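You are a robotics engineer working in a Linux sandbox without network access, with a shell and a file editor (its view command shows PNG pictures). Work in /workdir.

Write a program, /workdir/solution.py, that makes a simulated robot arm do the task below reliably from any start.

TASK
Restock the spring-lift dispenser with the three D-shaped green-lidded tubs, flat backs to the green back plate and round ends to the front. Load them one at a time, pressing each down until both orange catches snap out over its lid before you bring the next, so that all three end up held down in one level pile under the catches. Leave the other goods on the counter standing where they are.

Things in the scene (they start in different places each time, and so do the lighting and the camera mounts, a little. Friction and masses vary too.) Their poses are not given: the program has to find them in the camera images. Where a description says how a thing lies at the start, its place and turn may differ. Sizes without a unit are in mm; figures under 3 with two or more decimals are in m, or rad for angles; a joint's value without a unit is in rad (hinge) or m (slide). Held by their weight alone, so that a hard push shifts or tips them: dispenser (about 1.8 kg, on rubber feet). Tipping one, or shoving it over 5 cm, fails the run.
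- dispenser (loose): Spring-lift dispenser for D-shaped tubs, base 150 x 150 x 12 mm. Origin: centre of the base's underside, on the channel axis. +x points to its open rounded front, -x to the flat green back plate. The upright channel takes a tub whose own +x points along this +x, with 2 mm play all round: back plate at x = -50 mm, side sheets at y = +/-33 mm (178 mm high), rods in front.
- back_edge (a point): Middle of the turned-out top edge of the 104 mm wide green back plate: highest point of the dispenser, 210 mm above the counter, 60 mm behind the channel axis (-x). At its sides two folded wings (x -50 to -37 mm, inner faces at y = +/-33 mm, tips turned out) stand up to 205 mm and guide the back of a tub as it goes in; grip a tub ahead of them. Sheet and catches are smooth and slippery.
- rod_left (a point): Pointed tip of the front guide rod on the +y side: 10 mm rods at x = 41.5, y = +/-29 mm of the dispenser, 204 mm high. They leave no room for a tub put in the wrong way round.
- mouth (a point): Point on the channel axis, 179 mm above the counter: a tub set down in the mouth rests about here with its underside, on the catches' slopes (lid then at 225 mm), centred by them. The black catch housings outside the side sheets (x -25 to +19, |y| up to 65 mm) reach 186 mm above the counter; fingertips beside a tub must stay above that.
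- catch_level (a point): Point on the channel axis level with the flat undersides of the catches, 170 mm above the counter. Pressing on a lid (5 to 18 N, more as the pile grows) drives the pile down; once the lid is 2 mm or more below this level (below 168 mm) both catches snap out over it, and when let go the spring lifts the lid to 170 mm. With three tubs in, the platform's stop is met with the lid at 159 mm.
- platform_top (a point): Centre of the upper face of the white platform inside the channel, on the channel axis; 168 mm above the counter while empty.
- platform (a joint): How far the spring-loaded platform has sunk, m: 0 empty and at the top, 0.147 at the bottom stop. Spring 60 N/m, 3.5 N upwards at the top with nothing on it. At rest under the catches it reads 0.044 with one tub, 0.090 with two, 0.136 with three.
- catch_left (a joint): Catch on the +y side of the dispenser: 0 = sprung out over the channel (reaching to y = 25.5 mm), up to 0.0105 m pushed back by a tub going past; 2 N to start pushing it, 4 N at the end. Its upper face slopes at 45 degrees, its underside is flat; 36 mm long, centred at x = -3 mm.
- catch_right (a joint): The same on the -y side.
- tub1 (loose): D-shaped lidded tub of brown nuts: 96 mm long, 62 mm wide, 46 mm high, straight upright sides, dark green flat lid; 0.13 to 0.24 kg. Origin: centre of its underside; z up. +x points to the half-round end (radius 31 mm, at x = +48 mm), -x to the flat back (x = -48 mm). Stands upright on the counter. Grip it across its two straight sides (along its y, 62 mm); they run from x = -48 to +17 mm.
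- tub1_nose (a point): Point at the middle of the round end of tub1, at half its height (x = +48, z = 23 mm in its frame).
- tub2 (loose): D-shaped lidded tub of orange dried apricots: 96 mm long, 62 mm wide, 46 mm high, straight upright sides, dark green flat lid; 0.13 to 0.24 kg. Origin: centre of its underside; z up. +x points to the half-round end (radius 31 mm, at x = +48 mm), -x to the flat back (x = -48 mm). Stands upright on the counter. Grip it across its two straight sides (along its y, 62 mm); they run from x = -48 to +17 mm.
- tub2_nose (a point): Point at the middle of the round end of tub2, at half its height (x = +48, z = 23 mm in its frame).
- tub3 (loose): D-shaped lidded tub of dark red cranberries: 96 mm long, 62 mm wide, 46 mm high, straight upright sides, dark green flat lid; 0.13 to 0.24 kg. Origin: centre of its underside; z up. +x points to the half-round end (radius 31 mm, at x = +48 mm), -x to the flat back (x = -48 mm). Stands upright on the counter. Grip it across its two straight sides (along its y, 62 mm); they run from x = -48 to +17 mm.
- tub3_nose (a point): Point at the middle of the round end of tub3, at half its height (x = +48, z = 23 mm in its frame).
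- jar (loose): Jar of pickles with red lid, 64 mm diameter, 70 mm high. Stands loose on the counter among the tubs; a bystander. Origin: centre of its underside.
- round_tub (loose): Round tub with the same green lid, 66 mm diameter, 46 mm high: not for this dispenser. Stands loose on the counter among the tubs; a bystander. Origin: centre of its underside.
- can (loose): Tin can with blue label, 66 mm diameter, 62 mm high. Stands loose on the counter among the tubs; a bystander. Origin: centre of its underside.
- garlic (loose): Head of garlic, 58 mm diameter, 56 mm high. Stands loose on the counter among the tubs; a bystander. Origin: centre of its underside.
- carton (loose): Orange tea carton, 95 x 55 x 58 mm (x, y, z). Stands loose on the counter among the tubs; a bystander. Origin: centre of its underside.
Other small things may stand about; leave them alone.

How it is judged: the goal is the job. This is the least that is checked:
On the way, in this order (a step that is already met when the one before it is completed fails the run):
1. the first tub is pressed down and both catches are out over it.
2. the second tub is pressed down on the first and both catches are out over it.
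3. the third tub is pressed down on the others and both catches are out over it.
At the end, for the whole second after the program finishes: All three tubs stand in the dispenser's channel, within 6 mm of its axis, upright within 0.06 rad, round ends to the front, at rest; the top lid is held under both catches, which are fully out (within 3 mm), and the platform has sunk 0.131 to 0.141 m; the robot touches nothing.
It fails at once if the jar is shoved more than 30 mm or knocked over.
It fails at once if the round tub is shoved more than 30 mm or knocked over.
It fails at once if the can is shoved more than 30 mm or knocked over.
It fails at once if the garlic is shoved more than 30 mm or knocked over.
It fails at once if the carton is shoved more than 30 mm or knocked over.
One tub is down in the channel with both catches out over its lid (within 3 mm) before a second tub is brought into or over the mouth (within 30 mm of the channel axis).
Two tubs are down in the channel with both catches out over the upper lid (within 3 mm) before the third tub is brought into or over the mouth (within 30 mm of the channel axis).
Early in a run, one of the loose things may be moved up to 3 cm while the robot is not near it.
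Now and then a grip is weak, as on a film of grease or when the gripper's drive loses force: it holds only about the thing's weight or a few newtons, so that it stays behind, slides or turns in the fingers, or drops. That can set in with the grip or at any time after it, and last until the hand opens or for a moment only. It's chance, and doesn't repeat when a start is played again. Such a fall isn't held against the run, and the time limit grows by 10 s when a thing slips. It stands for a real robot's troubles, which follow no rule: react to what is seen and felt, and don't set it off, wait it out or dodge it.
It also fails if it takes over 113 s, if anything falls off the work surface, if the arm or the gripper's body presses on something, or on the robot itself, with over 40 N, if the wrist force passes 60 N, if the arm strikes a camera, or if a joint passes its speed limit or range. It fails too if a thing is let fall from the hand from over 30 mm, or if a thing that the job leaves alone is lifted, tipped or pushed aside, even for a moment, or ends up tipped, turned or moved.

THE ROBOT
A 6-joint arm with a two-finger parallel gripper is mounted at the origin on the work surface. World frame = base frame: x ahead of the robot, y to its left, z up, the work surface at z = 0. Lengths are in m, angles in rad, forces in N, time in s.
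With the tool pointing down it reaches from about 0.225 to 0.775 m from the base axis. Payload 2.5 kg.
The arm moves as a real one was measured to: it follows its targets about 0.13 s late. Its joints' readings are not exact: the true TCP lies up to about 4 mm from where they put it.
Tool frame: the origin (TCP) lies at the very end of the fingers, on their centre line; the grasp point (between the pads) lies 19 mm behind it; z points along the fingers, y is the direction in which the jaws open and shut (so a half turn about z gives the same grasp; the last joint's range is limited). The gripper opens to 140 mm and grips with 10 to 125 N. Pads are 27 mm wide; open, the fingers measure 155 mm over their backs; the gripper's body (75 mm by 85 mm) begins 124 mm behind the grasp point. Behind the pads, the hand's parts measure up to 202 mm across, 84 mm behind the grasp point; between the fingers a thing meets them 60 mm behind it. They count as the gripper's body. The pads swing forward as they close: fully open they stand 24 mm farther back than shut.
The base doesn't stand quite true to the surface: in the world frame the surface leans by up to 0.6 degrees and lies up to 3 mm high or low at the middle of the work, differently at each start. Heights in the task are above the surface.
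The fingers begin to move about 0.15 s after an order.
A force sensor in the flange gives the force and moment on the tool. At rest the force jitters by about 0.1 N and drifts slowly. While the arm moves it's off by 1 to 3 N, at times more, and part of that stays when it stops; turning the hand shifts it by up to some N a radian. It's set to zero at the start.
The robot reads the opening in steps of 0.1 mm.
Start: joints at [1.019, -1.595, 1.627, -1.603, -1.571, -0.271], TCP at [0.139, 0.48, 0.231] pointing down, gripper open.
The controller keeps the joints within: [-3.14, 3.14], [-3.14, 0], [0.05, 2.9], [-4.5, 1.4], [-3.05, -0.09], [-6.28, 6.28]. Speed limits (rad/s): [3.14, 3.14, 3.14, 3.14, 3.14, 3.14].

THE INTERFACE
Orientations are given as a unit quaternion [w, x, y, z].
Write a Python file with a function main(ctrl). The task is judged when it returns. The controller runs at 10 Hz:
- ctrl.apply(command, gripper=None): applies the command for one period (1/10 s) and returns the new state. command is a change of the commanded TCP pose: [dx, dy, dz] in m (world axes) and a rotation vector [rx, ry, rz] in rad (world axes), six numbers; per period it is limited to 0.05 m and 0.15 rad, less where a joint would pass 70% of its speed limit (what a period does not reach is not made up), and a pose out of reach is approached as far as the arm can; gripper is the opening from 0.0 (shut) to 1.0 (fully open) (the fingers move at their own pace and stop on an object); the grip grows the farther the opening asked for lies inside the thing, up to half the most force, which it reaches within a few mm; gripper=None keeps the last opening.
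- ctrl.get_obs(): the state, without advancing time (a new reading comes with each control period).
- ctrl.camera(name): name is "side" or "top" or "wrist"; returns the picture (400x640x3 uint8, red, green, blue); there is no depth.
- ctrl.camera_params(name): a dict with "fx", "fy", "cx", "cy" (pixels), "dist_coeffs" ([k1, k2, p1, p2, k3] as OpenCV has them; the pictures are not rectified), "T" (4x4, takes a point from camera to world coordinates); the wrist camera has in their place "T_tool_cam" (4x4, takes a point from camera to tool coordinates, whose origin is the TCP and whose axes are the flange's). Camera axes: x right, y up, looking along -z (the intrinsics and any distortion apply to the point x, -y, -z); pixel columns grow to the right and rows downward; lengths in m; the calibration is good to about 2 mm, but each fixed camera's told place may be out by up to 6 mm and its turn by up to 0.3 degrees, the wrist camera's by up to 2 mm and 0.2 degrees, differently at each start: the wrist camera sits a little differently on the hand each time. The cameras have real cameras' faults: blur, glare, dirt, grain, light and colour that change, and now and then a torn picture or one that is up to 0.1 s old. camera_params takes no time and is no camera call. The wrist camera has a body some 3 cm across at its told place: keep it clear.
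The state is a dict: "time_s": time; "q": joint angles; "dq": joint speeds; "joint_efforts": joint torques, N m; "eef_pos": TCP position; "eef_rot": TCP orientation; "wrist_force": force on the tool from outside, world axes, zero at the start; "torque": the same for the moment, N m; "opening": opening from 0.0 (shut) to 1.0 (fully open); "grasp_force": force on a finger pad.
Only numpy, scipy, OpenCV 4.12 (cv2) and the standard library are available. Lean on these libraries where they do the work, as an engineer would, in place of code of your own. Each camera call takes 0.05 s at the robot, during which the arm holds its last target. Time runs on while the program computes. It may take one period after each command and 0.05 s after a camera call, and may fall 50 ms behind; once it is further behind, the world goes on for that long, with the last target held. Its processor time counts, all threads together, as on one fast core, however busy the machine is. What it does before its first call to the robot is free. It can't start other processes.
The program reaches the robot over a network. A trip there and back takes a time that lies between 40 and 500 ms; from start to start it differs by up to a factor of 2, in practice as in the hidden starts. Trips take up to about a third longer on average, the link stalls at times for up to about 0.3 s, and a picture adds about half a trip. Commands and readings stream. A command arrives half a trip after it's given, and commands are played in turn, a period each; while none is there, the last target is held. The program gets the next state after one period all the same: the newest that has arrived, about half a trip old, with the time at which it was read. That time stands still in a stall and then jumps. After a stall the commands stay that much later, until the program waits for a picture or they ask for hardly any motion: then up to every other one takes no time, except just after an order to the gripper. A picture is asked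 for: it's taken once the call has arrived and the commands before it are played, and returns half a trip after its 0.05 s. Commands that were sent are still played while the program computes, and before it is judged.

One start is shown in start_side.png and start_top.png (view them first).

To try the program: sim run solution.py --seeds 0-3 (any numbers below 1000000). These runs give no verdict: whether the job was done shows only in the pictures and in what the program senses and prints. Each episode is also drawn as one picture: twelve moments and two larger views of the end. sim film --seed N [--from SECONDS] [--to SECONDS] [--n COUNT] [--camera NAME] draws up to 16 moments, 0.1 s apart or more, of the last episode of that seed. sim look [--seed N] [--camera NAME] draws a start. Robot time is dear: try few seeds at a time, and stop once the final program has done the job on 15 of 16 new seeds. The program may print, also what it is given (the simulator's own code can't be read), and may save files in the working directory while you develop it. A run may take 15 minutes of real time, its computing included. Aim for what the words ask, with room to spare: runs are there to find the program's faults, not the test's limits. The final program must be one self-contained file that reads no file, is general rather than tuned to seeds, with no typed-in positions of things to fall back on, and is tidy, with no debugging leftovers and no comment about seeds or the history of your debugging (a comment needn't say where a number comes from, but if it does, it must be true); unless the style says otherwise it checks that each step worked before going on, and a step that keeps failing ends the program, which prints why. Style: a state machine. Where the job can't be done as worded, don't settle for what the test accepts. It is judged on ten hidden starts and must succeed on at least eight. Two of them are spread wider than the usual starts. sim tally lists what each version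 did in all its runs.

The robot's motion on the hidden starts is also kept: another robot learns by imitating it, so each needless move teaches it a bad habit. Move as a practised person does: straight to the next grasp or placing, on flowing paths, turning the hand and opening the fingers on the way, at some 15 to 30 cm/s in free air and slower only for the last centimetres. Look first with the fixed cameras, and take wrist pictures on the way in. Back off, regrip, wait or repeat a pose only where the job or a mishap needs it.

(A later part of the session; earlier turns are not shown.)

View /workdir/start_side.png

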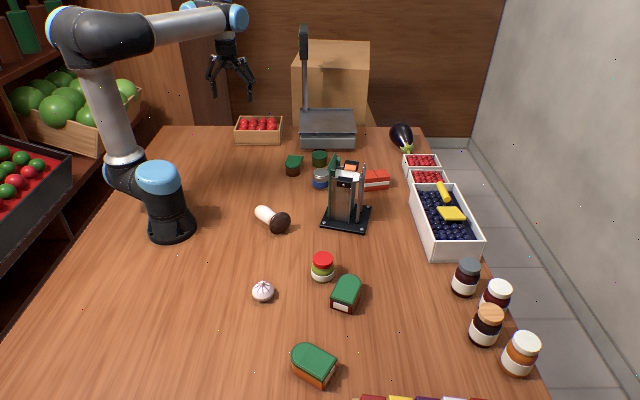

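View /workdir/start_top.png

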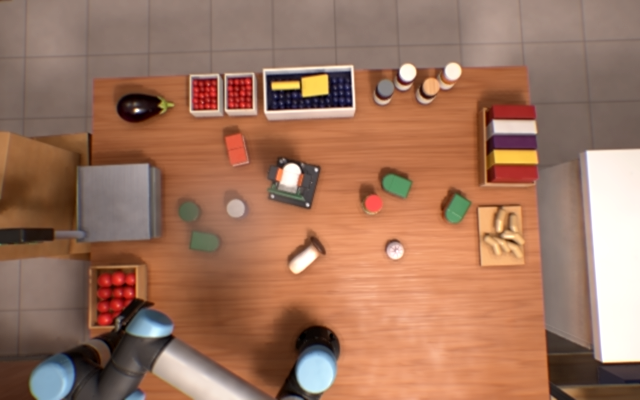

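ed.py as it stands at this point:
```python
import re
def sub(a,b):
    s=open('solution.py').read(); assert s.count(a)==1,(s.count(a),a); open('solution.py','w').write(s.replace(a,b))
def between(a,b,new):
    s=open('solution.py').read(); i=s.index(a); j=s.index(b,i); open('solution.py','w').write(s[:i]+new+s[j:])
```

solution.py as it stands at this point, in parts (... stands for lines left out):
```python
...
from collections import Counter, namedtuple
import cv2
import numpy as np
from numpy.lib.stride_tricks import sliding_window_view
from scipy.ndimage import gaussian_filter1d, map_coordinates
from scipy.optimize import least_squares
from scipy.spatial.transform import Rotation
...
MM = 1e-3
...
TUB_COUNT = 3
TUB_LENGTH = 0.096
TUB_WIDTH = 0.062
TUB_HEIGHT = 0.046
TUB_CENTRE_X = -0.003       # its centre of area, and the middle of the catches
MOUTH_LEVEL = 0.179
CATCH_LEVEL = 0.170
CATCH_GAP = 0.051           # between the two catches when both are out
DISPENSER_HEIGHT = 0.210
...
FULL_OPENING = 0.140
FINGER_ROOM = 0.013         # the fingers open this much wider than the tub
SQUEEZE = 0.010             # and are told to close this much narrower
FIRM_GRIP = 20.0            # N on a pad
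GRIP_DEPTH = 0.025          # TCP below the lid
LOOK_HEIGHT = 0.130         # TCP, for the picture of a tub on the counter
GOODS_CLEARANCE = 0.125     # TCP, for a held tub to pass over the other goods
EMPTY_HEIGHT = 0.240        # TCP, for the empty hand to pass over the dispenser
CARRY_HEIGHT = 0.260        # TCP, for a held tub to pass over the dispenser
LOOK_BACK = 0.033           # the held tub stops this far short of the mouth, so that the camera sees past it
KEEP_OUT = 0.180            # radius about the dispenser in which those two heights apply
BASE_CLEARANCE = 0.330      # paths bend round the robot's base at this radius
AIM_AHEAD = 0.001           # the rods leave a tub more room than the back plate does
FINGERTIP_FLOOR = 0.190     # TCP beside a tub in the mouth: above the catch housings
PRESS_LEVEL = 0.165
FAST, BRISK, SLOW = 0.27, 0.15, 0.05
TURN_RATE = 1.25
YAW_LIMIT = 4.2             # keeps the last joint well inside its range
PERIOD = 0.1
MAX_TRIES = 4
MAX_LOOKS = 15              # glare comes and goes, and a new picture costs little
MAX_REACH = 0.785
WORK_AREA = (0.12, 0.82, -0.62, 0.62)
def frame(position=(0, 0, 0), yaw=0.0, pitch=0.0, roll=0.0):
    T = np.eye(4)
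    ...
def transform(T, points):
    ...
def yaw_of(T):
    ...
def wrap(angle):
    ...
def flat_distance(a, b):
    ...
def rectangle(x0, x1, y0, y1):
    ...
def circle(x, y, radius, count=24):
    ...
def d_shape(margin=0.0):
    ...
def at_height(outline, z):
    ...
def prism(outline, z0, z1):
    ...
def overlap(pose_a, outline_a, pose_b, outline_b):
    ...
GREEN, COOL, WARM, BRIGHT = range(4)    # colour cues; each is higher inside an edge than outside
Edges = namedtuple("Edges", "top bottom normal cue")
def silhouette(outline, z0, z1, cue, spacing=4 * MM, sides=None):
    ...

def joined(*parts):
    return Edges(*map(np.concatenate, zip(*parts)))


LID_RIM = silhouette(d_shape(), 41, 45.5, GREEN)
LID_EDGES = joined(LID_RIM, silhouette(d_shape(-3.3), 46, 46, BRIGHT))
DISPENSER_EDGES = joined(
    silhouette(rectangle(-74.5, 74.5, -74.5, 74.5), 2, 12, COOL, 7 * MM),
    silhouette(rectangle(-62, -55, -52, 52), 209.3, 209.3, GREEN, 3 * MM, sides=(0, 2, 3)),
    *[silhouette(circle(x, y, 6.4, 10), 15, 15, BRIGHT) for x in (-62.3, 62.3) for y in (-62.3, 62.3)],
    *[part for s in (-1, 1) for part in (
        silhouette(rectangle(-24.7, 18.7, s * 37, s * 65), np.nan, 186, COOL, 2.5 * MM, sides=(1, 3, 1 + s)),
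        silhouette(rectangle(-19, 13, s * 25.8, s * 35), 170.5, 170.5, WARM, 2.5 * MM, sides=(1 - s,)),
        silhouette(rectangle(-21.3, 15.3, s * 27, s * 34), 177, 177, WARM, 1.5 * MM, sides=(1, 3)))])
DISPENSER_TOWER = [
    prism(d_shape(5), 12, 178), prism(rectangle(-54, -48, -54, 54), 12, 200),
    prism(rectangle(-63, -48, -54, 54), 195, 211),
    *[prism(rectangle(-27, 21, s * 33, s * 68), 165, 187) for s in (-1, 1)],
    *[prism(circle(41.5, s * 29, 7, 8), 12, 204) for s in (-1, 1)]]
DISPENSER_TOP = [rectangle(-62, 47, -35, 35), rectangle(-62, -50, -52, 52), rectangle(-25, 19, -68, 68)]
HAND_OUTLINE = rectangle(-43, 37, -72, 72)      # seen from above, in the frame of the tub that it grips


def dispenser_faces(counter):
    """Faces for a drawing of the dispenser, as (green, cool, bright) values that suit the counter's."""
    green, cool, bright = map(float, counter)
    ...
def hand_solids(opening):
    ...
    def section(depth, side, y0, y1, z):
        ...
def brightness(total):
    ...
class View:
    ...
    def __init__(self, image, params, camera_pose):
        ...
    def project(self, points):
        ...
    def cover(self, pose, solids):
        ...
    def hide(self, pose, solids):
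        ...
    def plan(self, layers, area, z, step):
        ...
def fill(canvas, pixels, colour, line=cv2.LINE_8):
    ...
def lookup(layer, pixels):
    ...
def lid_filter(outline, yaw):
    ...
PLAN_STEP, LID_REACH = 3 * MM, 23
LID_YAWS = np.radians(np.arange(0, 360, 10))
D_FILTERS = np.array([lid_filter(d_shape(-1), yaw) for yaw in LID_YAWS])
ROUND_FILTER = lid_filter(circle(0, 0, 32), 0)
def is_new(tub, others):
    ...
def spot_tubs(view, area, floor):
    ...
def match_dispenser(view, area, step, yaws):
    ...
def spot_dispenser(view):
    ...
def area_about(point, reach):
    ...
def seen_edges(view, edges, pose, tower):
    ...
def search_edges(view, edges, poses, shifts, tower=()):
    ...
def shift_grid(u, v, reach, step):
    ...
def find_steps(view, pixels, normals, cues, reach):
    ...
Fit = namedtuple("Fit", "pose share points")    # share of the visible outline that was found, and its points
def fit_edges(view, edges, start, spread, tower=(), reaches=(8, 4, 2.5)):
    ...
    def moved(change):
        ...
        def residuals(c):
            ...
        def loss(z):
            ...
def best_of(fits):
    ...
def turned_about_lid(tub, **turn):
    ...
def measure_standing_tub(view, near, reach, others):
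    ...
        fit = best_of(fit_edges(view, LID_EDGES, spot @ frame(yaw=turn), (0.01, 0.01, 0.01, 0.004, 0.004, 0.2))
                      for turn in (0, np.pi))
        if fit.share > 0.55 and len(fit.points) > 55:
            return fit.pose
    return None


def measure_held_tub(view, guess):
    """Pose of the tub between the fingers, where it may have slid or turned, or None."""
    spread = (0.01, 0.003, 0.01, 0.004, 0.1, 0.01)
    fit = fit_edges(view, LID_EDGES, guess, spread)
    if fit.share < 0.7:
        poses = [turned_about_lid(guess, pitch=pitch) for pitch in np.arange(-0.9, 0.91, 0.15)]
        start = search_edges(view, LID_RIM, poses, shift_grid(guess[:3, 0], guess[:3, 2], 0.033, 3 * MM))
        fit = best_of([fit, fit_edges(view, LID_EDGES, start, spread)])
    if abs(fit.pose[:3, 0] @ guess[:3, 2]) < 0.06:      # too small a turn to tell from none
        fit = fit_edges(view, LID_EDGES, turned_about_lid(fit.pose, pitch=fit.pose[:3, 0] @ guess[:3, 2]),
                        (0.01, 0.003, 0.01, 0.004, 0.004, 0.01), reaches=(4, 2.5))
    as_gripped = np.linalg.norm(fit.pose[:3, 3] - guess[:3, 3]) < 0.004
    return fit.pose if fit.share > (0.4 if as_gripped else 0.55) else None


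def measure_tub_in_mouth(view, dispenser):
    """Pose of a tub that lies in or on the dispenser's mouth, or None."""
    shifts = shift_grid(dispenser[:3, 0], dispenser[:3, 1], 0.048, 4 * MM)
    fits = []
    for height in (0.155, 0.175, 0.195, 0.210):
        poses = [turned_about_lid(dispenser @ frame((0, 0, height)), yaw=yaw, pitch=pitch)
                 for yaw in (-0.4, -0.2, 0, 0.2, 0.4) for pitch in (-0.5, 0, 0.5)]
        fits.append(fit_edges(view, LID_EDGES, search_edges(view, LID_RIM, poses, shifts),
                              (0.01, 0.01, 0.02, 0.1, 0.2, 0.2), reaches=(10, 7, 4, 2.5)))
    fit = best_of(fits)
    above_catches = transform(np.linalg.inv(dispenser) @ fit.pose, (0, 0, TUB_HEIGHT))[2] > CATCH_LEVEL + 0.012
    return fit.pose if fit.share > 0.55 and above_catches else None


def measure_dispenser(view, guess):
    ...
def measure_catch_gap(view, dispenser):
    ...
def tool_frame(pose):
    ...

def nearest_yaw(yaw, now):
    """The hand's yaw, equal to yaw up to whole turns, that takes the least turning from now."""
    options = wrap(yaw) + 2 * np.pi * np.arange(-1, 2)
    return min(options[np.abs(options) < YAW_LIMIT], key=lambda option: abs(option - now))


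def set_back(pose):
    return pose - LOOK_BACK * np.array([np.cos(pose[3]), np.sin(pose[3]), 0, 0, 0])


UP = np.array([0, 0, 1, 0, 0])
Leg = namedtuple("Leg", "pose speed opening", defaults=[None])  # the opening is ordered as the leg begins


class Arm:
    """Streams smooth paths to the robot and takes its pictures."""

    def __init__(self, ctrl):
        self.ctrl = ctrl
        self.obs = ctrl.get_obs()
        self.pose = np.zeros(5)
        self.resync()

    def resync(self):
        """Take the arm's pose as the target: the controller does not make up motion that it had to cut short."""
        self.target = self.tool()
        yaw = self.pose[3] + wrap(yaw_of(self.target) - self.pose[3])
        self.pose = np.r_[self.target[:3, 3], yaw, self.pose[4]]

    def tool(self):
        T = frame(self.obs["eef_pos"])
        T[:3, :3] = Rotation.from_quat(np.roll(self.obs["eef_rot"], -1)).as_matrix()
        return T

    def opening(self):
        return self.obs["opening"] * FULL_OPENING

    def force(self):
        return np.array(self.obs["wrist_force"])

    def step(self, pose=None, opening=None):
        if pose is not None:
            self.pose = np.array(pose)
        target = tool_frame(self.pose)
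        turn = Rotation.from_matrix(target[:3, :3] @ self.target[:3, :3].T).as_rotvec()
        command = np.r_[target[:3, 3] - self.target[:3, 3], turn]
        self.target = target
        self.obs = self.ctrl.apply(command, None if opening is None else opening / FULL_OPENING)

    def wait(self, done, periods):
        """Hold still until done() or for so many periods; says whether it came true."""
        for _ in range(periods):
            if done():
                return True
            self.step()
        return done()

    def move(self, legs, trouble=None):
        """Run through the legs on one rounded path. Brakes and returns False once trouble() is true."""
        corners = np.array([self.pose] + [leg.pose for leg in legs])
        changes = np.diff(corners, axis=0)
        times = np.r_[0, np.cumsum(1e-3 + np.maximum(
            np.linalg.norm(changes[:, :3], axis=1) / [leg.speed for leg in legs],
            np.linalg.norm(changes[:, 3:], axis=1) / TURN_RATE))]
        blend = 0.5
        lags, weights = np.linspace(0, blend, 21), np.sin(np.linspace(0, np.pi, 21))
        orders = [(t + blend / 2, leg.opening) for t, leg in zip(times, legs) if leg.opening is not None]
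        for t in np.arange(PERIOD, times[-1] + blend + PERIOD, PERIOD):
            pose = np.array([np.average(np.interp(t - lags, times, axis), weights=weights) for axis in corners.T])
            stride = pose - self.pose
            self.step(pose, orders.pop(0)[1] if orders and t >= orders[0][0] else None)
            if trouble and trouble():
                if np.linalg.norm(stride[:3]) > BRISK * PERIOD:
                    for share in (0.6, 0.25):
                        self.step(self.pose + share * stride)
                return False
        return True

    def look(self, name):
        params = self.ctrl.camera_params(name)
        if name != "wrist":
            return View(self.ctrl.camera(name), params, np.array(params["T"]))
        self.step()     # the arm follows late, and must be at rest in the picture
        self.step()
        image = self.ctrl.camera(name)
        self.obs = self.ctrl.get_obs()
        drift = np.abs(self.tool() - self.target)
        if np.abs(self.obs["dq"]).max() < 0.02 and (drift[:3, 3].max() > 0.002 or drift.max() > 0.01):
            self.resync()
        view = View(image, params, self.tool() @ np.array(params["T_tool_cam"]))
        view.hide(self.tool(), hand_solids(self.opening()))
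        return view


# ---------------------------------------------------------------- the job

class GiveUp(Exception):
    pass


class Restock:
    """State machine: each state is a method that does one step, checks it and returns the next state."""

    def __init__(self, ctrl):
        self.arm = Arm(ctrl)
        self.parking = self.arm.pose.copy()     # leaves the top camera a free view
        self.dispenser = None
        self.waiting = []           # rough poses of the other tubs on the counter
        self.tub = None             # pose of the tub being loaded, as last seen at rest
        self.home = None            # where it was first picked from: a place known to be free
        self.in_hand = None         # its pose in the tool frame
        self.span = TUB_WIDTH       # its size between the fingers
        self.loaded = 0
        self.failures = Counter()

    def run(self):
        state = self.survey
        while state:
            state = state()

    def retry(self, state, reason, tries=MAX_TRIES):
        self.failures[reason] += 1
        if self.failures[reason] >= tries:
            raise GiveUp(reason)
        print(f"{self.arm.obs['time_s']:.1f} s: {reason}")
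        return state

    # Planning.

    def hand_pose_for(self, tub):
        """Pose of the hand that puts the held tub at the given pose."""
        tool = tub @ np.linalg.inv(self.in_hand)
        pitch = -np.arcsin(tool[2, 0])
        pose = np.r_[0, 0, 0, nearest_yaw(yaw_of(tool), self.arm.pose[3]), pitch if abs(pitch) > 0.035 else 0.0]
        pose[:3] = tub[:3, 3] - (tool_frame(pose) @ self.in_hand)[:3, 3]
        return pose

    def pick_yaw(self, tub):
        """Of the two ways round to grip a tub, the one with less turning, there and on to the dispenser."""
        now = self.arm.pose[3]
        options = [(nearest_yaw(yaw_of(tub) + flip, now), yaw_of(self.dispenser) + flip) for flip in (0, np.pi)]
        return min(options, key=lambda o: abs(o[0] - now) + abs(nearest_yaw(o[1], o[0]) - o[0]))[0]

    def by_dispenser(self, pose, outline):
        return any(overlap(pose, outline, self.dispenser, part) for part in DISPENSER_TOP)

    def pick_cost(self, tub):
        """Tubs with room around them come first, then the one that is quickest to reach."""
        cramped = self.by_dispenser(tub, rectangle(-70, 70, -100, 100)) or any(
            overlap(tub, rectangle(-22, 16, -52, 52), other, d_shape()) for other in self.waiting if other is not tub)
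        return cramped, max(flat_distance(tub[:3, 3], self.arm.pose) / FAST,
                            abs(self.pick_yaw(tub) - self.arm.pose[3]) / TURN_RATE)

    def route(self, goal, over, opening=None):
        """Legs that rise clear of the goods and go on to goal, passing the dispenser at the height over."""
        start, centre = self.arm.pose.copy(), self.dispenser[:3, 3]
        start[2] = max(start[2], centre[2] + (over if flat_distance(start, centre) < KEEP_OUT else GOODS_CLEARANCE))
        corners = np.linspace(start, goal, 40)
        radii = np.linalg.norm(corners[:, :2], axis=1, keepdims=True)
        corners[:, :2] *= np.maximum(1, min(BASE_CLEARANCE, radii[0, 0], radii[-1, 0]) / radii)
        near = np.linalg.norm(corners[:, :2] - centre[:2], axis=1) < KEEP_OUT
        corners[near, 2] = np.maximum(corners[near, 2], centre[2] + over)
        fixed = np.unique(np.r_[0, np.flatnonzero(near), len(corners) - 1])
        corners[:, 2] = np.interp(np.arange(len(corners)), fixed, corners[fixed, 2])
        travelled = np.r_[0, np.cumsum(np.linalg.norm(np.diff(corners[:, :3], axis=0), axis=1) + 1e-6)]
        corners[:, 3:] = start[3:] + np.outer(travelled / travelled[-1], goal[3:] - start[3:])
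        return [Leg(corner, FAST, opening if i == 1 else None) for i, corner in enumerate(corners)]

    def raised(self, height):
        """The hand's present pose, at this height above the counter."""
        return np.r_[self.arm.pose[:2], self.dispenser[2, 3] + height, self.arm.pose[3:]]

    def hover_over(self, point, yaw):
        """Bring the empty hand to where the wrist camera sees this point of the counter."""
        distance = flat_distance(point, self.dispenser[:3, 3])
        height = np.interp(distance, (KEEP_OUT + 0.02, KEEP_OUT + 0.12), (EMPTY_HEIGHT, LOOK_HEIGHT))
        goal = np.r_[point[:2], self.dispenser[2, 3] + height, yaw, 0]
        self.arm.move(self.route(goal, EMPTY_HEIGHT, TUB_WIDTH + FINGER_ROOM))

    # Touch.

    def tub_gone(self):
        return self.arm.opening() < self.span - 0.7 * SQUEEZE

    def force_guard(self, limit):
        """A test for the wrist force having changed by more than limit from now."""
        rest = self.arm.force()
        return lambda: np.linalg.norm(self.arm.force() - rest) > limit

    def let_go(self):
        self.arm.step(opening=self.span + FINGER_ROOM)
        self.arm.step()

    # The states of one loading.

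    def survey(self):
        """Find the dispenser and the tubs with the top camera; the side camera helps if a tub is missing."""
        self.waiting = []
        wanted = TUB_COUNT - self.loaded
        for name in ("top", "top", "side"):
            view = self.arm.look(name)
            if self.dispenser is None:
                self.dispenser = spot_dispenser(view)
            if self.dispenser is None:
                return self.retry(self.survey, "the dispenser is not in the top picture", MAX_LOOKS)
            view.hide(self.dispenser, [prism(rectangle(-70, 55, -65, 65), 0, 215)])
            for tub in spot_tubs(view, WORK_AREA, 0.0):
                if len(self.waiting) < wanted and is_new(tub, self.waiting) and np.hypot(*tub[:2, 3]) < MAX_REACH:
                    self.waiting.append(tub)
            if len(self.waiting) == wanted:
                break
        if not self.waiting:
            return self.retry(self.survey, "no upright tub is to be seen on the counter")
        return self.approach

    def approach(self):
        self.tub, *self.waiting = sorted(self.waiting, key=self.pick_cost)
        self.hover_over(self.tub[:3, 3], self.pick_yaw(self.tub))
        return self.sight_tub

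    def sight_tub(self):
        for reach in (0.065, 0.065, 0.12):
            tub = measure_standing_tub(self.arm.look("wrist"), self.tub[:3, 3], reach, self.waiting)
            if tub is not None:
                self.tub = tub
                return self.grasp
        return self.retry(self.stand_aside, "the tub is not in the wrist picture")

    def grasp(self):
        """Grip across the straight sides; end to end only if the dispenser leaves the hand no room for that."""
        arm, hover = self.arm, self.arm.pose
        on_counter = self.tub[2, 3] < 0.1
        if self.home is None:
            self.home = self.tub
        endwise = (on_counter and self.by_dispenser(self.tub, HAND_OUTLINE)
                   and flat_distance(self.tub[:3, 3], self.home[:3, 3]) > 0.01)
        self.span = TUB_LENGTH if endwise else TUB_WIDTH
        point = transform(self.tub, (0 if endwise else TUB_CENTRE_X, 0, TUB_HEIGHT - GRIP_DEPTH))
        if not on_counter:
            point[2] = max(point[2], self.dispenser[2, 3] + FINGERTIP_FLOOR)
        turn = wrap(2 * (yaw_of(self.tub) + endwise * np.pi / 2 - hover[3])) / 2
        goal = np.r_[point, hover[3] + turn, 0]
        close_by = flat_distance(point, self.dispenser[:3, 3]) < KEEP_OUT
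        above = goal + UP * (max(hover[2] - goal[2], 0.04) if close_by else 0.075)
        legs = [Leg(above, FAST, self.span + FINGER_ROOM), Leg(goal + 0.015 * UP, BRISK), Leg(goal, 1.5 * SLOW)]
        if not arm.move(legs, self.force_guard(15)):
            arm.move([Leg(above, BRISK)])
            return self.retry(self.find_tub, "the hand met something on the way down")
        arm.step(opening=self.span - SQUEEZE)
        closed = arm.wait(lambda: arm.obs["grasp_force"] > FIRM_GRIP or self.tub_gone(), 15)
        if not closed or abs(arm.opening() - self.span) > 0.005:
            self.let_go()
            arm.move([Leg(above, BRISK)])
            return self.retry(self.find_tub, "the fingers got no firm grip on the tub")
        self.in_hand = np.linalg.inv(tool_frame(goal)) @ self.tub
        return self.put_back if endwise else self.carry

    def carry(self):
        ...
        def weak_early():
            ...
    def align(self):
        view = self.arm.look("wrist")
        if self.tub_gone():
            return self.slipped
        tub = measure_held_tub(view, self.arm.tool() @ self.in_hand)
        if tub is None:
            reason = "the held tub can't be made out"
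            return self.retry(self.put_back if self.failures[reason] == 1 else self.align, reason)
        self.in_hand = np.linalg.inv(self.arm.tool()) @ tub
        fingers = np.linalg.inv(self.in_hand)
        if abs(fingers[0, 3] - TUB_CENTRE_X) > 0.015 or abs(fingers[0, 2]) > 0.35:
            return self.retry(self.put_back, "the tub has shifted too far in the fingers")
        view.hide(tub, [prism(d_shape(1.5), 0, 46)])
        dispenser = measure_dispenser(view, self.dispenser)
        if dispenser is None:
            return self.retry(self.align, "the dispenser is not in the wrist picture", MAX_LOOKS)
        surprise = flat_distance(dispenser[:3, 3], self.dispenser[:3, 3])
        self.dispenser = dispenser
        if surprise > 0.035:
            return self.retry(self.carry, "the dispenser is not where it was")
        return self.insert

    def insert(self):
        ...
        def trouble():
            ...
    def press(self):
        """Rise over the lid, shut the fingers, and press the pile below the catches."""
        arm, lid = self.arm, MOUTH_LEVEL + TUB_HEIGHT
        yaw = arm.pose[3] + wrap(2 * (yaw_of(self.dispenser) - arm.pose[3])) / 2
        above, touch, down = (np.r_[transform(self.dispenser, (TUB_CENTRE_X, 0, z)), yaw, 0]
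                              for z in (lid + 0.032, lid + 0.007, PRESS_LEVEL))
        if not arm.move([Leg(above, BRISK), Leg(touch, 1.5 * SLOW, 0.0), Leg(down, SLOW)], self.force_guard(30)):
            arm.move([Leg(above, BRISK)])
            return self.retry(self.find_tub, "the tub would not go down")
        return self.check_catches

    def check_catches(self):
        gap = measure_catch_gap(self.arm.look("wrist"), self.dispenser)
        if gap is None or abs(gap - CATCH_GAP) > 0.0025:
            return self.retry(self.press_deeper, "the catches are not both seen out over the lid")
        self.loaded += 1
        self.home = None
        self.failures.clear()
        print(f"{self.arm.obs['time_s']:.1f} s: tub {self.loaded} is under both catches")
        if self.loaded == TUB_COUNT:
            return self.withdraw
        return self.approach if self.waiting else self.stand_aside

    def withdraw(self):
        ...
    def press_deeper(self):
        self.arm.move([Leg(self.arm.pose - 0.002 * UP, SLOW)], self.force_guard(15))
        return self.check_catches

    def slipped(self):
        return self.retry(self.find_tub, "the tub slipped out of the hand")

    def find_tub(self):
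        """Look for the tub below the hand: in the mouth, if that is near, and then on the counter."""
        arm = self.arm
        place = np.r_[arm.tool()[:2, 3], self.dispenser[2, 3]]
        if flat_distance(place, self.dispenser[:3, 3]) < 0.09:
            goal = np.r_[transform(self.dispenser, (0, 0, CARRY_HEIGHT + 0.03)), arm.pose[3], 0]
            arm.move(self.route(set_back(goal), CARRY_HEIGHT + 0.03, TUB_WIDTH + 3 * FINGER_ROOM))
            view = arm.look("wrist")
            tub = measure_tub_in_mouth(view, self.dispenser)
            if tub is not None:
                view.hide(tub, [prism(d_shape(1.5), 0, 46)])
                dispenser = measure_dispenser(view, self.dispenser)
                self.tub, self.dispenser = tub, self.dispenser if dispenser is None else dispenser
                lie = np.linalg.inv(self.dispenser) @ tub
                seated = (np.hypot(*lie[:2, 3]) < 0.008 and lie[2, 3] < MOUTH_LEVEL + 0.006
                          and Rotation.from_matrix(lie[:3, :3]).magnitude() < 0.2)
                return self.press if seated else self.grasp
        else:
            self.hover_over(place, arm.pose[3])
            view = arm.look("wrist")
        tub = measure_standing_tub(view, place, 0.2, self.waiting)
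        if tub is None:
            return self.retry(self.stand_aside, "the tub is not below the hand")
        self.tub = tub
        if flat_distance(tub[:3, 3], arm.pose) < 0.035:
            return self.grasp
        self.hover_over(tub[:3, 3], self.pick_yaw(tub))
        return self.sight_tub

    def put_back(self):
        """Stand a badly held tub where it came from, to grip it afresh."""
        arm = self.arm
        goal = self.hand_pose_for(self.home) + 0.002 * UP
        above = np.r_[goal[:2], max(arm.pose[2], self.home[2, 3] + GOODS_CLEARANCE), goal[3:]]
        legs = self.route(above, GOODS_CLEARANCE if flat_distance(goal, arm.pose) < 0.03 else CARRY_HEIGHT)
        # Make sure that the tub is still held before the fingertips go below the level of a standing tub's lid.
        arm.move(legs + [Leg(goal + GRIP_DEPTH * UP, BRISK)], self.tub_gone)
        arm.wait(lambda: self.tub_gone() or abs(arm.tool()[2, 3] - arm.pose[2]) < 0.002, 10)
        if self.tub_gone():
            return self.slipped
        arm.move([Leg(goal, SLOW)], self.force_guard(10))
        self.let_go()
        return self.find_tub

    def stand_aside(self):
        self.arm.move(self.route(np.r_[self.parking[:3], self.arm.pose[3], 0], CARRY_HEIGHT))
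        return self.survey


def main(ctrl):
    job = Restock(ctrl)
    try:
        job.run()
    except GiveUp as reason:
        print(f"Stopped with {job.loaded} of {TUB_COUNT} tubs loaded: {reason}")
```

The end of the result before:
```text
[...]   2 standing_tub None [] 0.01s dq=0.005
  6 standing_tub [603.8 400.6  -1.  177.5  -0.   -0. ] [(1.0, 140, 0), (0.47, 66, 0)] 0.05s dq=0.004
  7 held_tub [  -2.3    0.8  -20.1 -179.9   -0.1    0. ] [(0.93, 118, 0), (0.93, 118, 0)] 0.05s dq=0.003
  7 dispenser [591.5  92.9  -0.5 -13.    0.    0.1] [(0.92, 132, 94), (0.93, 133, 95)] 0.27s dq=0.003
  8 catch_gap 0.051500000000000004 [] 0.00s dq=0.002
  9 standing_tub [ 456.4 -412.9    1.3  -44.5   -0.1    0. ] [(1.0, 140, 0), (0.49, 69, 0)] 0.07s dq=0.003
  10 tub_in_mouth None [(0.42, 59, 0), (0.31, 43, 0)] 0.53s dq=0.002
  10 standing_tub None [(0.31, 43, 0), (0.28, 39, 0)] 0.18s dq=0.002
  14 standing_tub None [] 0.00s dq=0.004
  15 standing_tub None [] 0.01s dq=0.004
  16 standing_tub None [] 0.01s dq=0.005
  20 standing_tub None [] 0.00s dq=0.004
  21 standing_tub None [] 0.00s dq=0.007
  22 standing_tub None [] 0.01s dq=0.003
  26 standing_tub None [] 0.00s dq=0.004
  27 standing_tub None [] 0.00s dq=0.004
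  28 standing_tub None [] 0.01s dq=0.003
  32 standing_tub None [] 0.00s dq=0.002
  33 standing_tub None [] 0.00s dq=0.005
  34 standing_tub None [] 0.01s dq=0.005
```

```bash
cd /workdir; python3 show.py 4 >/dev/null; sim film --seed 4 --from 6.3 --to 7.4 --n 12 --camera side
```

View /workdir/m.png

```text
picture: /workdir/pics/part_0_4.png
```

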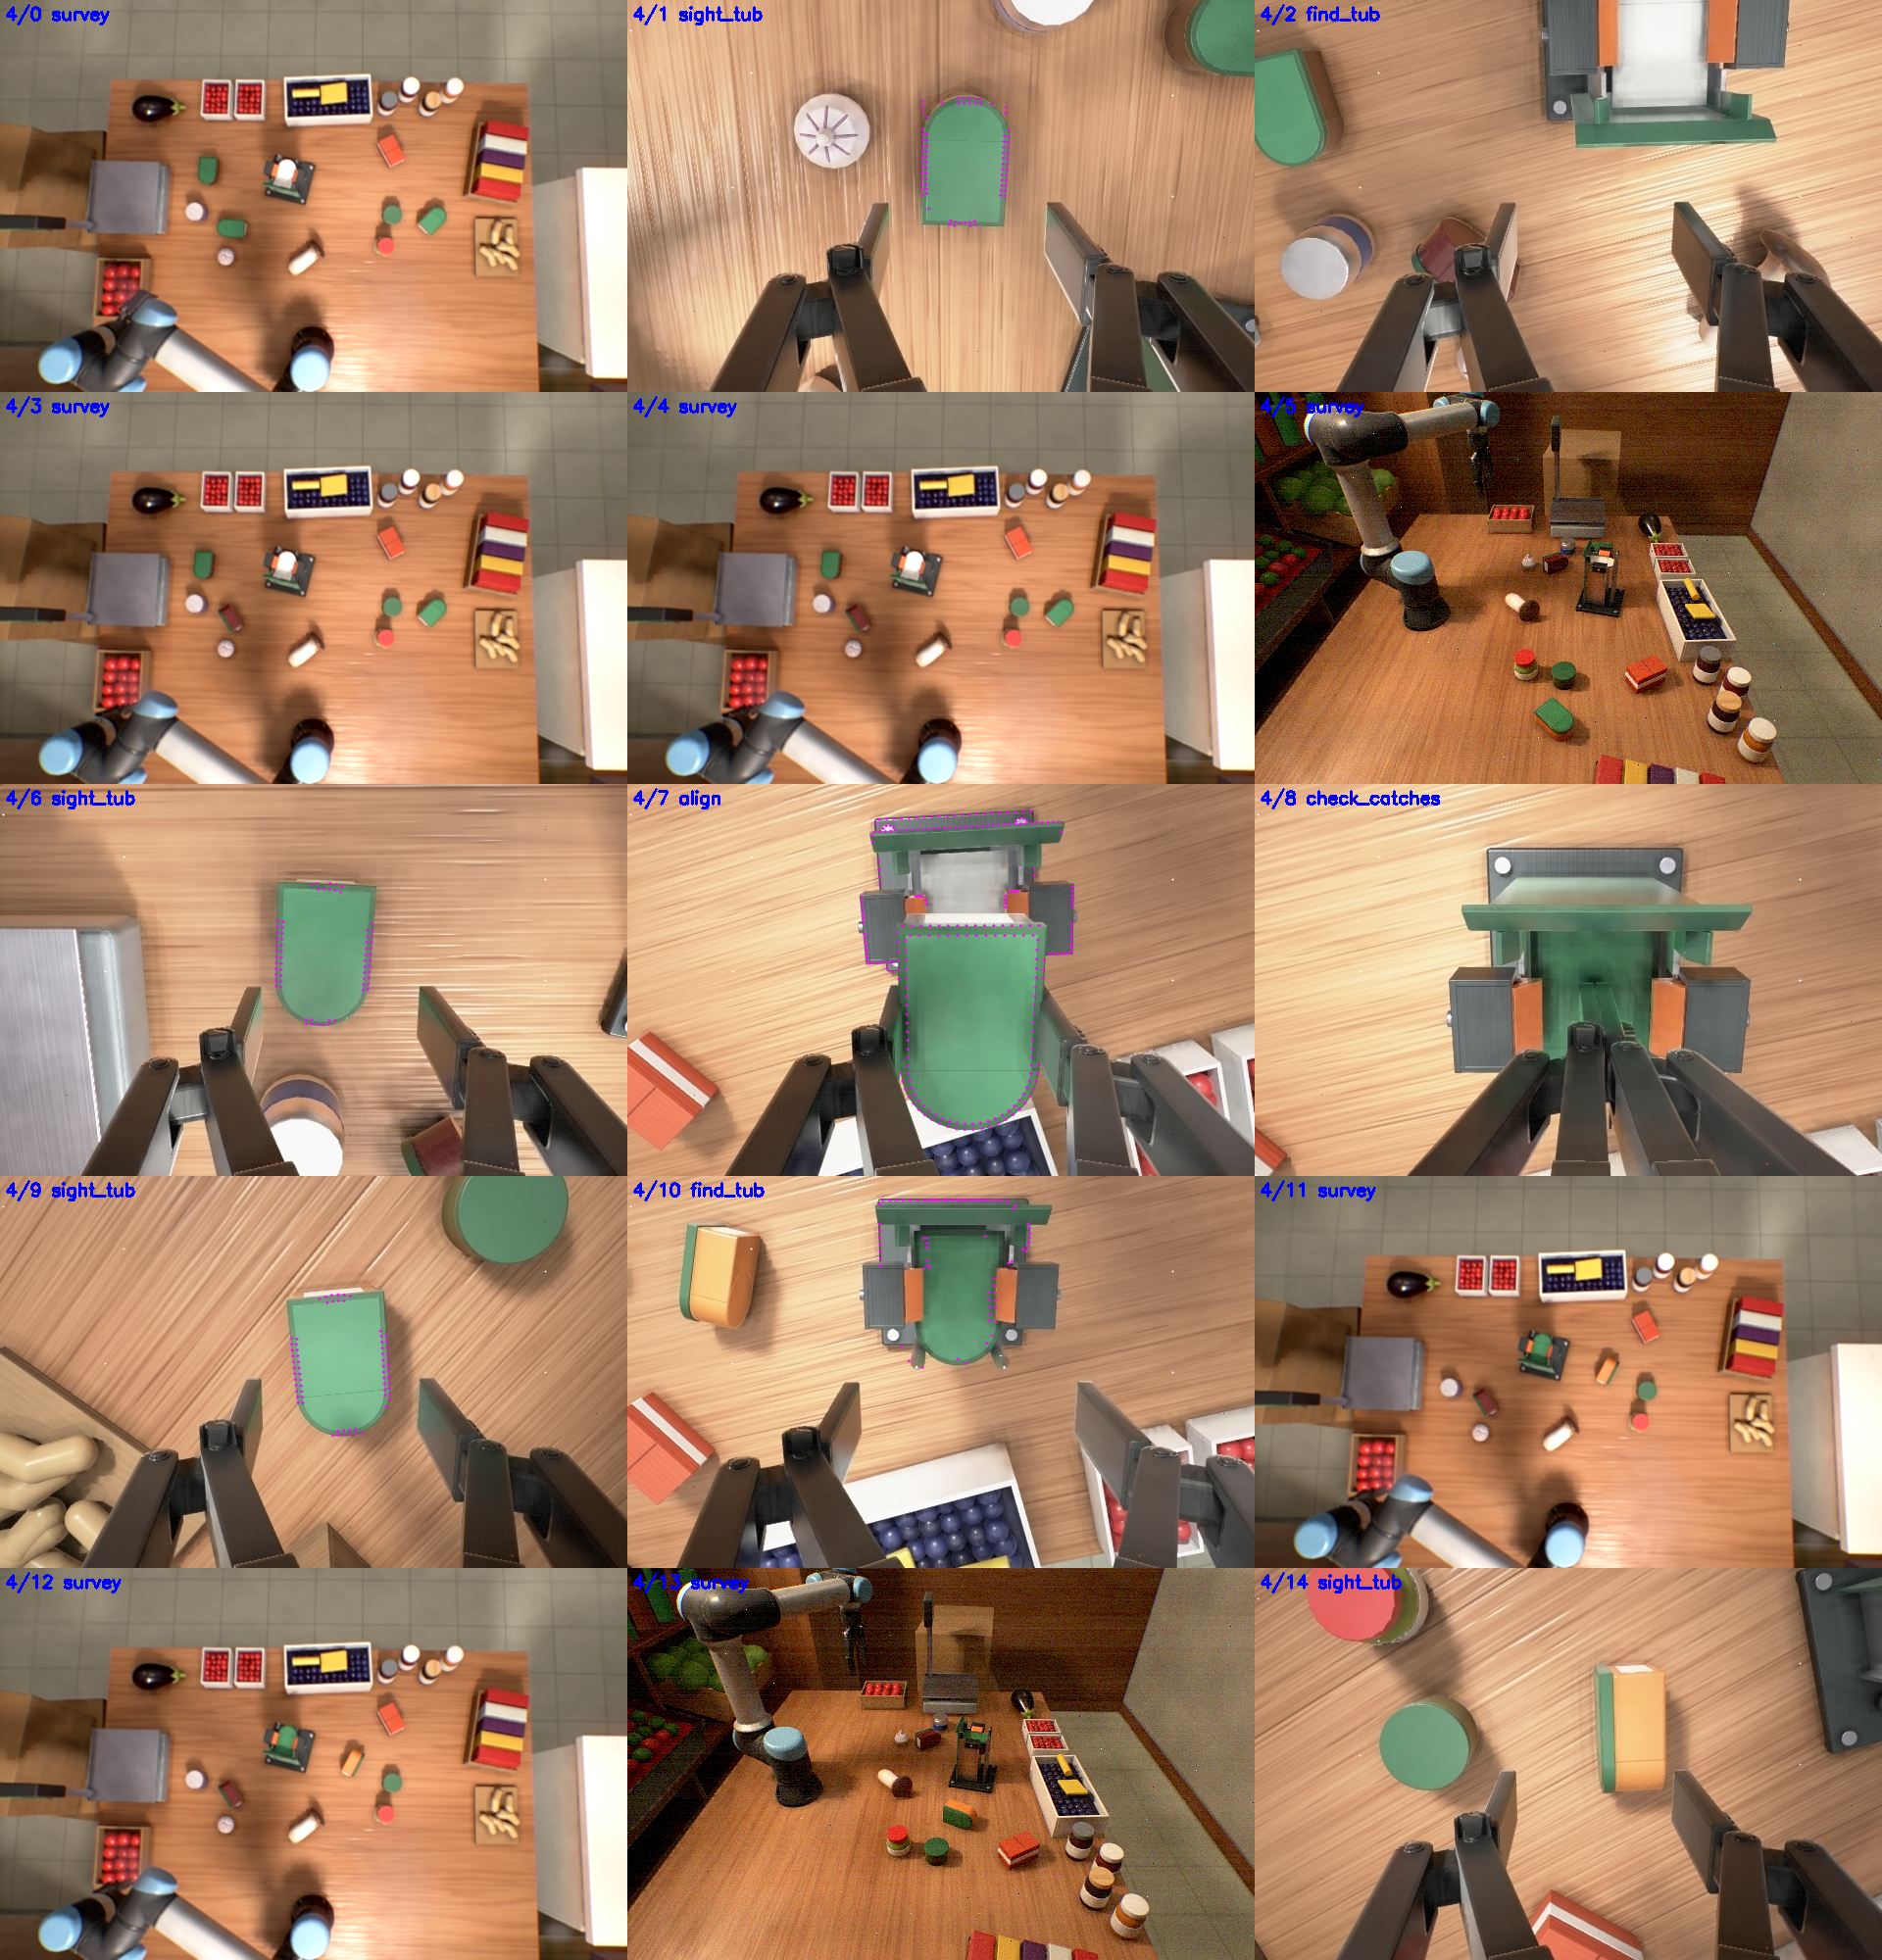

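```bash
cd /workdir; cp data/s4.pkl data/lying4.pkl; python3 - <<'E'
from ed import *
sub('DISPENSER_EDGES = joined(','''# A tub on its side: the origin is on the counter under its middle, and its lid faces +y.
LYING_EDGES = joined(silhouette(rectangle(-36, 36, 14, 23), 62, 62, GREEN, 3 * MM, sides=(0,)),
                     silhouette(rectangle(-36, 36, 14, 23), 0, 62, GREEN, 3 * MM, sides=(2,)),
                     silhouette(rectangle(-48, 48, 15, 22), 20, 45, GREEN, 1.5 * MM, sides=(1, 3)))
DISPENSER_EDGES = joined(''')
sub('DISPENSER_TOP = ','DISPENSER_HULL = prism(rectangle(-70, 55, -65, 65), 0, 215)\nDISPENSER_TOP = ')
sub('view.hide(self.dispenser, [prism(rectangle(-70, 55, -65, 65), 0, 215)])','view.hide(self.dispenser, [DISPENSER_HULL])')
sub('def measure_held_tub','''def measure_lying_tub(view, near, reach, others):
    """Pose of a tub that lies on its side near a point, found by the green rim of its lid, or None."""
    for other in others:
        view.hide(other, [prism(d_shape(12), 0, 46)])
    shifts = shift_grid((1, 0, 0), (0, 1, 0), reach, 4 * MM)
    by_green = cv2.dilate(np.uint8((view.cues[GREEN] > 0.02) & (view.hidden == 0)), np.ones((81, 81), np.uint8))
    shifts = shifts[lookup(by_green, view.project(near + shifts + (0, 0, TUB_WIDTH))) > 0]
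    if not len(shifts):
        return None
    starts = [search_edges(view, LYING_EDGES, [frame(near, yaw) for yaw in yaws], shifts)
              for yaws in np.split(LID_YAWS, 6)]
    fit = best_of(fit_edges(view, LYING_EDGES, start, (0.01, 0.01, 0.001, 0.002, 0.002, 0.2), reaches=(5, 4, 2.5))
                  for start in starts)
    return fit.pose if len(fit.points) > 0.75 * len(LYING_EDGES.cue) else None


def measure_held_tub''')
sub('''    fits = []
    for height in (0.155''','''    fits = [fit_edges(view, LID_EDGES, dispenser @ frame((0, 0, MOUTH_LEVEL), pitch=pitch),
                      (0.003, 0.002, 0.003, 0.02, 0.05, 0.03), reaches=(4, 4, 2.5)) for pitch in (-0.07, 0, 0.07)]
    for height in (0.155''')
sub('''        if not self.waiting:
            return self.retry(self.survey, "no upright tub is to be seen on the counter")
        return self.approach
''','''        if not self.waiting:
            return self.retry(self.survey, "no tub is to be seen upright or on its side")
        return self.approach
''')
sub('''                break
        if not self.waiting''','''                break
            if self.lost_at is not None and self.sees_lying_tub(view, self.lost_at, 0.2):
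                self.lost_at = None
                return self.sight_lying_tub
        if not self.waiting''')
sub('''        self.in_hand = None         #''','''        self.lost_at = None         # the point of the counter over which it left the hand
        self.in_hand = None         #''')
between('    def sight_tub','    def grasp','''    def sight_tub(self):
        for reach in (0.065, 0.065, 0.12):
            view = self.arm.look("wrist")
            tub = measure_standing_tub(view, self.tub[:3, 3], reach, self.waiting)
            if tub is not None:
                self.tub = tub
                return self.grasp
        if self.home is not None and self.sees_lying_tub(view, self.tub[:3, 3], 0.08):
            return self.sight_lying_tub
        return self.retry(self.stand_aside, "the tub is not in the wrist picture")

''')
sub('''    # Touch.
''','''    # Sensing and gripping.

    def sees_lying_tub(self, view, near, reach):
        view.hide(self.dispenser, [DISPENSER_HULL])
        tub = measure_lying_tub(view, np.r_[near[:2], self.home[2, 3]], reach, self.waiting)
        if tub is not None:
            self.tub = tub
        return tub is not None
''')
sub('''        return self.arm.opening() < self.span - 0.7 * SQUEEZE
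''','''        """Whether the fingers have closed past the tub's size. Notes where it was last held."""
        gone = self.arm.opening() < self.span - 0.7 * SQUEEZE
        if not gone:
            self.last_held = np.r_[self.arm.obs["eef_pos"][:2], self.dispenser[2, 3]]
        return gone
''')
sub('''    # The states of one loading.''','''    def take(self, above, goal):
        """Go down from above to goal and grip the tub. If that fails, go back up and say why."""
        arm = self.arm
        legs = [Leg(above, FAST, self.span + FINGER_ROOM), Leg(goal + 0.015 * UP, BRISK), Leg(goal, 1.5 * SLOW)]
        self.last_held = np.r_[goal[:2], self.dispenser[2, 3]]
        if arm.move(legs, self.force_guard(15)):
            arm.step(opening=self.span - SQUEEZE)
            closed = arm.wait(lambda: arm.obs["grasp_force"] > FIRM_GRIP or self.tub_gone(), 15)
            if closed and abs(arm.opening() - self.span) < 0.005:
                self.in_hand = np.linalg.inv(tool_frame(goal)) @ self.tub
                return None
            self.let_go()
            problem = "the fingers got no firm grip on the tub"
        else:
            problem = "the hand met something on the way down"
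        arm.move([Leg(above, BRISK)])
        return problem

    def set_down(self, goal):
        """Take the held tub to the hand pose goal on the counter, and let go. False if it is lost on the way."""
        arm = self.arm
        above = np.r_[goal[:2], max(arm.pose[2], self.home[2, 3] + GOODS_CLEARANCE), goal[3:]]
        legs = self.route(above, GOODS_CLEARANCE if flat_distance(goal, arm.pose) < 0.03 else CARRY_HEIGHT)
        # Make sure that the tub is still held before the fingertips go below the level of a standing tub's lid.
        arm.move(legs + [Leg(goal + GRIP_DEPTH * UP, BRISK)], self.tub_gone)
        arm.wait(lambda: self.tub_gone() or abs(arm.tool()[2, 3] - arm.pose[2]) < 0.002, 10)
        if self.tub_gone():
            return False
        arm.move([Leg(goal + 0.002 * UP, SLOW)], self.force_guard(10))
        self.let_go()
        self.last_held = self.home[:3, 3]
        return True

    # The states of one loading.''')
between('        legs = [Leg(above, FAST, self.span + FINGER_ROOM), Leg(goal + 0.015 * UP, BRISK), Leg(goal, 1.5 * SLOW)]\n        if not arm','        return self.put_back if endwise','''        problem = self.take(above, goal)
        if problem:
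            return self.retry(self.find_tub, problem)
''')
between('    def find_tub','    def stand_aside','''    def find_tub(self):
        """Look for the tub where it was last held: in the mouth, if that is near, and then on the counter."""
        arm, place = self.arm, self.last_held
        by_mouth = flat_distance(place, self.dispenser[:3, 3]) < 0.09
        if flat_distance(place, self.home[:3, 3]) < 0.01:
            self.hover_over(place, arm.pose[3])
        else:
            centre = self.dispenser[:3, 3] if by_mouth else place
            goal = np.r_[centre + (0, 0, SEARCH_HEIGHT), arm.pose[3], 0]
            arm.move(self.route(set_back(goal), SEARCH_HEIGHT, FULL_OPENING))
        view = arm.look("wrist")
        tub = measure_tub_in_mouth(view, self.dispenser) if by_mouth else None
        if tub is not None:
            view.hide(tub, [TUB_HULL])
            dispenser = measure_dispenser(view, self.dispenser)
            self.tub, self.dispenser = tub, self.dispenser if dispenser is None else dispenser
            lie = np.linalg.inv(self.dispenser) @ tub
            seated = (np.hypot(*lie[:2, 3]) < 0.008 and lie[2, 3] < MOUTH_LEVEL + 0.006
                      and Rotation.from_matrix(lie[:3, :3]).magnitude() < 0.2)
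            return self.press if seated else self.grasp
        tub = measure_standing_tub(view, place, 0.2, self.waiting)
        if tub is not None:
            self.tub = tub
            if flat_distance(tub[:3, 3], arm.pose) < 0.02:
                return self.grasp
            self.hover_over(tub[:3, 3], self.pick_yaw(tub))
            return self.sight_tub
        if self.sees_lying_tub(view, place, 0.2):
            return self.sight_lying_tub
        return self.retry(self.stand_aside, "the tub is not below the hand")

    def put_back(self):
        """Stand a badly held tub where it came from, to grip it afresh."""
        return self.find_tub if self.set_down(self.hand_pose_for(self.home)) else self.slipped

    def sight_lying_tub(self):
        across = [nearest_yaw(yaw_of(self.tub) + side * np.pi / 2, self.arm.pose[3]) for side in (-1, 1)]
        self.hover_over(self.tub[:3, 3], min(across, key=lambda yaw: abs(yaw - self.arm.pose[3])))
        if self.sees_lying_tub(self.arm.look("wrist"), self.tub[:3, 3], 0.06):
            return self.stand_up
        return self.retry(self.stand_aside, "the fallen tub is not in the wrist picture")

    def stand_up(self):
        """Grip a lying tub end to end, leaning to its lid's side, and set it down at home leaning the other way.

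        That takes it well past its tipping point. With no room to lean, it is first only laid down at home.
        """
        def room_to_lean(pose):
            wrist = np.hypot(*transform(pose, (0, 0.18, 0))[:2])
            return 0.25 < wrist < 0.75 and not self.by_dispenser(pose, rectangle(-95, 95, -40, 215))

        arm, self.span = self.arm, TUB_LENGTH
        lean = LEAN if room_to_lean(self.tub) else 0.0
        yaw = half_turn_nearest(yaw_of(self.tub) + np.pi / 2, arm.pose[3])
        goal = np.r_[0, 0, 0, yaw, lean * np.sin(yaw - yaw_of(self.tub))]
        goal[:3] = transform(self.tub, (0, 0, TUB_WIDTH / 2)) + 0.022 * tool_frame(goal)[:3, 2]
        above = np.r_[goal[:2], arm.pose[2], goal[3:]]
        arm.move([Leg(above, FAST, self.span + FINGER_ROOM)])
        problem = self.take(above, goal)
        if problem:
            return self.retry(self.find_tub, problem)
        free_side = max(self.home, self.home @ frame(yaw=np.pi), key=room_to_lean)
        tipped = frame(yaw=np.pi) @ frame((0, TUB_WIDTH / 2, 0), roll=2 * lean) @ frame((0, TUB_HEIGHT / 2, 0))
        if not self.set_down(self.hand_pose_for(free_side @ tipped if lean else free_side)):
            return self.slipped
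        return self.retry(self.find_tub, "the tub had fallen on its side")

''')
sub('def set_back','''def half_turn_nearest(yaw, now):
    """Likewise up to half turns, which give the same grasp."""
    return min((nearest_yaw(yaw + flip, now) for flip in (0, np.pi)), key=lambda option: abs(option - now))


def set_back''')
sub('''        across = [nearest_yaw(yaw_of(self.tub) + side * np.pi / 2, self.arm.pose[3]) for side in (-1, 1)]
        self.hover_over(self.tub[:3, 3], min(across, key=lambda yaw: abs(yaw - self.arm.pose[3])))
''','''        self.hover_over(self.tub[:3, 3], half_turn_nearest(yaw_of(self.tub) + np.pi / 2, self.arm.pose[3]))
''')
sub('''        turn = wrap(2 * (yaw_of(self.tub) + endwise * np.pi / 2 - hover[3])) / 2
        goal = np.r_[point, hover[3] + turn, 0]''','''        goal = np.r_[point, half_turn_nearest(yaw_of(self.tub) + endwise * np.pi / 2, hover[3]), 0]''')
sub('yaw = arm.pose[3] + wrap(2 * (yaw_of(self.dispenser) - arm.pose[3])) / 2','yaw = half_turn_nearest(yaw_of(self.dispenser), arm.pose[3])')
sub('options[np.abs(options) < YAW_LIMIT]','options[np.abs(options) < max(YAW_LIMIT, min(abs(now), YAW_LIMIT) + 0.5)]')
sub('DISPENSER_HULL = ','TUB_HULL = prism(d_shape(1.5), 0, 46)\nDISPENSER_HULL = ')
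sub('view.hide(tub, [prism(d_shape(1.5), 0, 46)])','view.hide(tub, [TUB_HULL])')
sub('LOOK_BACK = ','SEARCH_HEIGHT = 0.290       # TCP, for the picture that looks for a dropped tub\nLEAN = 0.56                 # of the hand, each way, to stand up a fallen tub\nLOOK_BACK = ')
sub('''            if self.lost_at is not None and self.sees_lying_tub(view, self.lost_at, 0.2):
                self.lost_at = None
''','''            if self.last_held is not None and self.sees_lying_tub(view, self.last_held, 0.2):
''')
sub('self.lost_at = None         # the point of the counter over which it left the hand','self.last_held = None       # the point of the counter over which the hand last had it')
sub('''        if self.home is None:
            self.home = self.tub''','''        if self.home is None or not self.failures:
            self.home = self.tub''')
sub('''        self.home = None
        self.failures.clear()''','''        self.failures.clear()''')
E
cat > t_ly.py <<'E'
exec(open('cal.py').read().split('par=dict')[0])
import time
fits=[];f0=S.fit_edges
def f1(*a,**k): r=f0(*a,**k);fits.append(r);return r
S.fit_edges=f1
L=pickle.load(open('data/lying4.pkl','rb')); D=frame((.5915,.093,0),-.227)
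W=[frame((.604,.4,0),3.1),frame((.456,-.413,0),-.78)]
for j,near in ((2,(.45,.25)),(3,(.45,.25)),(5,(.45,.25)),(0,(.45,.25)),(0,(.53,-.1)),(3,(.53,-.1)),(5,(.53,-.1)),(10,(.53,-.1)),(11,(.53,-.1)),(13,(.53,-.1)),(14,(.53,-.1)),(9,(.45,-.4))):
    n,im,P,o,_=L['im'][j]; v=mk(im,P,o)[0] if n=='wrist' else View(im,P,P['T']); v.hide(D,[DISPENSER_HULL]); fits.clear(); t=time.time()
    r=measure_lying_tub(v,np.r_[near,0],.2,W+([frame((.413,.292,0),1.54)] if j==0 else [])); print(j,n,None if r is None else p6(r),[len(f.points) for f in fits],round(time.time()-t,2))
E
python3 t_ly.py; python3 show.py 3 | grep mouth
```

```text
2 wrist None [0, 18, 20, 0, 0, 16] 0.61
3 top None [0, 0, 0, 0, 0, 0] 0.23
5 side [ 443.77  441.18    0.48 -163.39   -0.01    0.01] [38, 27, 41, 48, 34, 40] 12.95
0 top None [0, 0, 0, 0, 0, 0] 0.19
0 top None [17, 18, 27, 27, 23, 17] 5.73
3 top None [16, 22, 26, 26, 20, 18] 5.72
5 side [ 343.69 -231.28    0.06  102.55    0.     -0.  ] [34, 47, 43, 41, 34, 43] 6.93
10 wrist [ 537.08 -130.99   -0.19  153.92    0.     -0.01] [17, 24, 51, 19, 28, 27] 0.45
11 top [ 530.42 -134.4     0.01  152.29    0.      0.  ] [16, 0, 53, 29, 21, 18] 5.78
13 side [ 532.19 -127.58   -0.25  150.81    0.     -0.03] [27, 32, 52, 40, 37, 28] 15.21
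14 wrist [ 520.21 -164.45   -0.33  -26.84   -0.     -0.  ] [0, 0, 29, 0, 0, 53] 0.98
9 wrist None [0, 14, 0, 0, 0, 0] 0.57
  7 tub_in_mouth [607.6 -75.2 174.9   3.4  -3.    3.7] [(0.58, 81, 0), (0.54, 76, 0)] 0.61s dq=0.005
  11 tub_in_mouth [572.4 -70.5 198.9   4.   34.4   2. ] [(0.76, 106, 0), (0.62, 87, 0)] 0.67s dq=0.003
```

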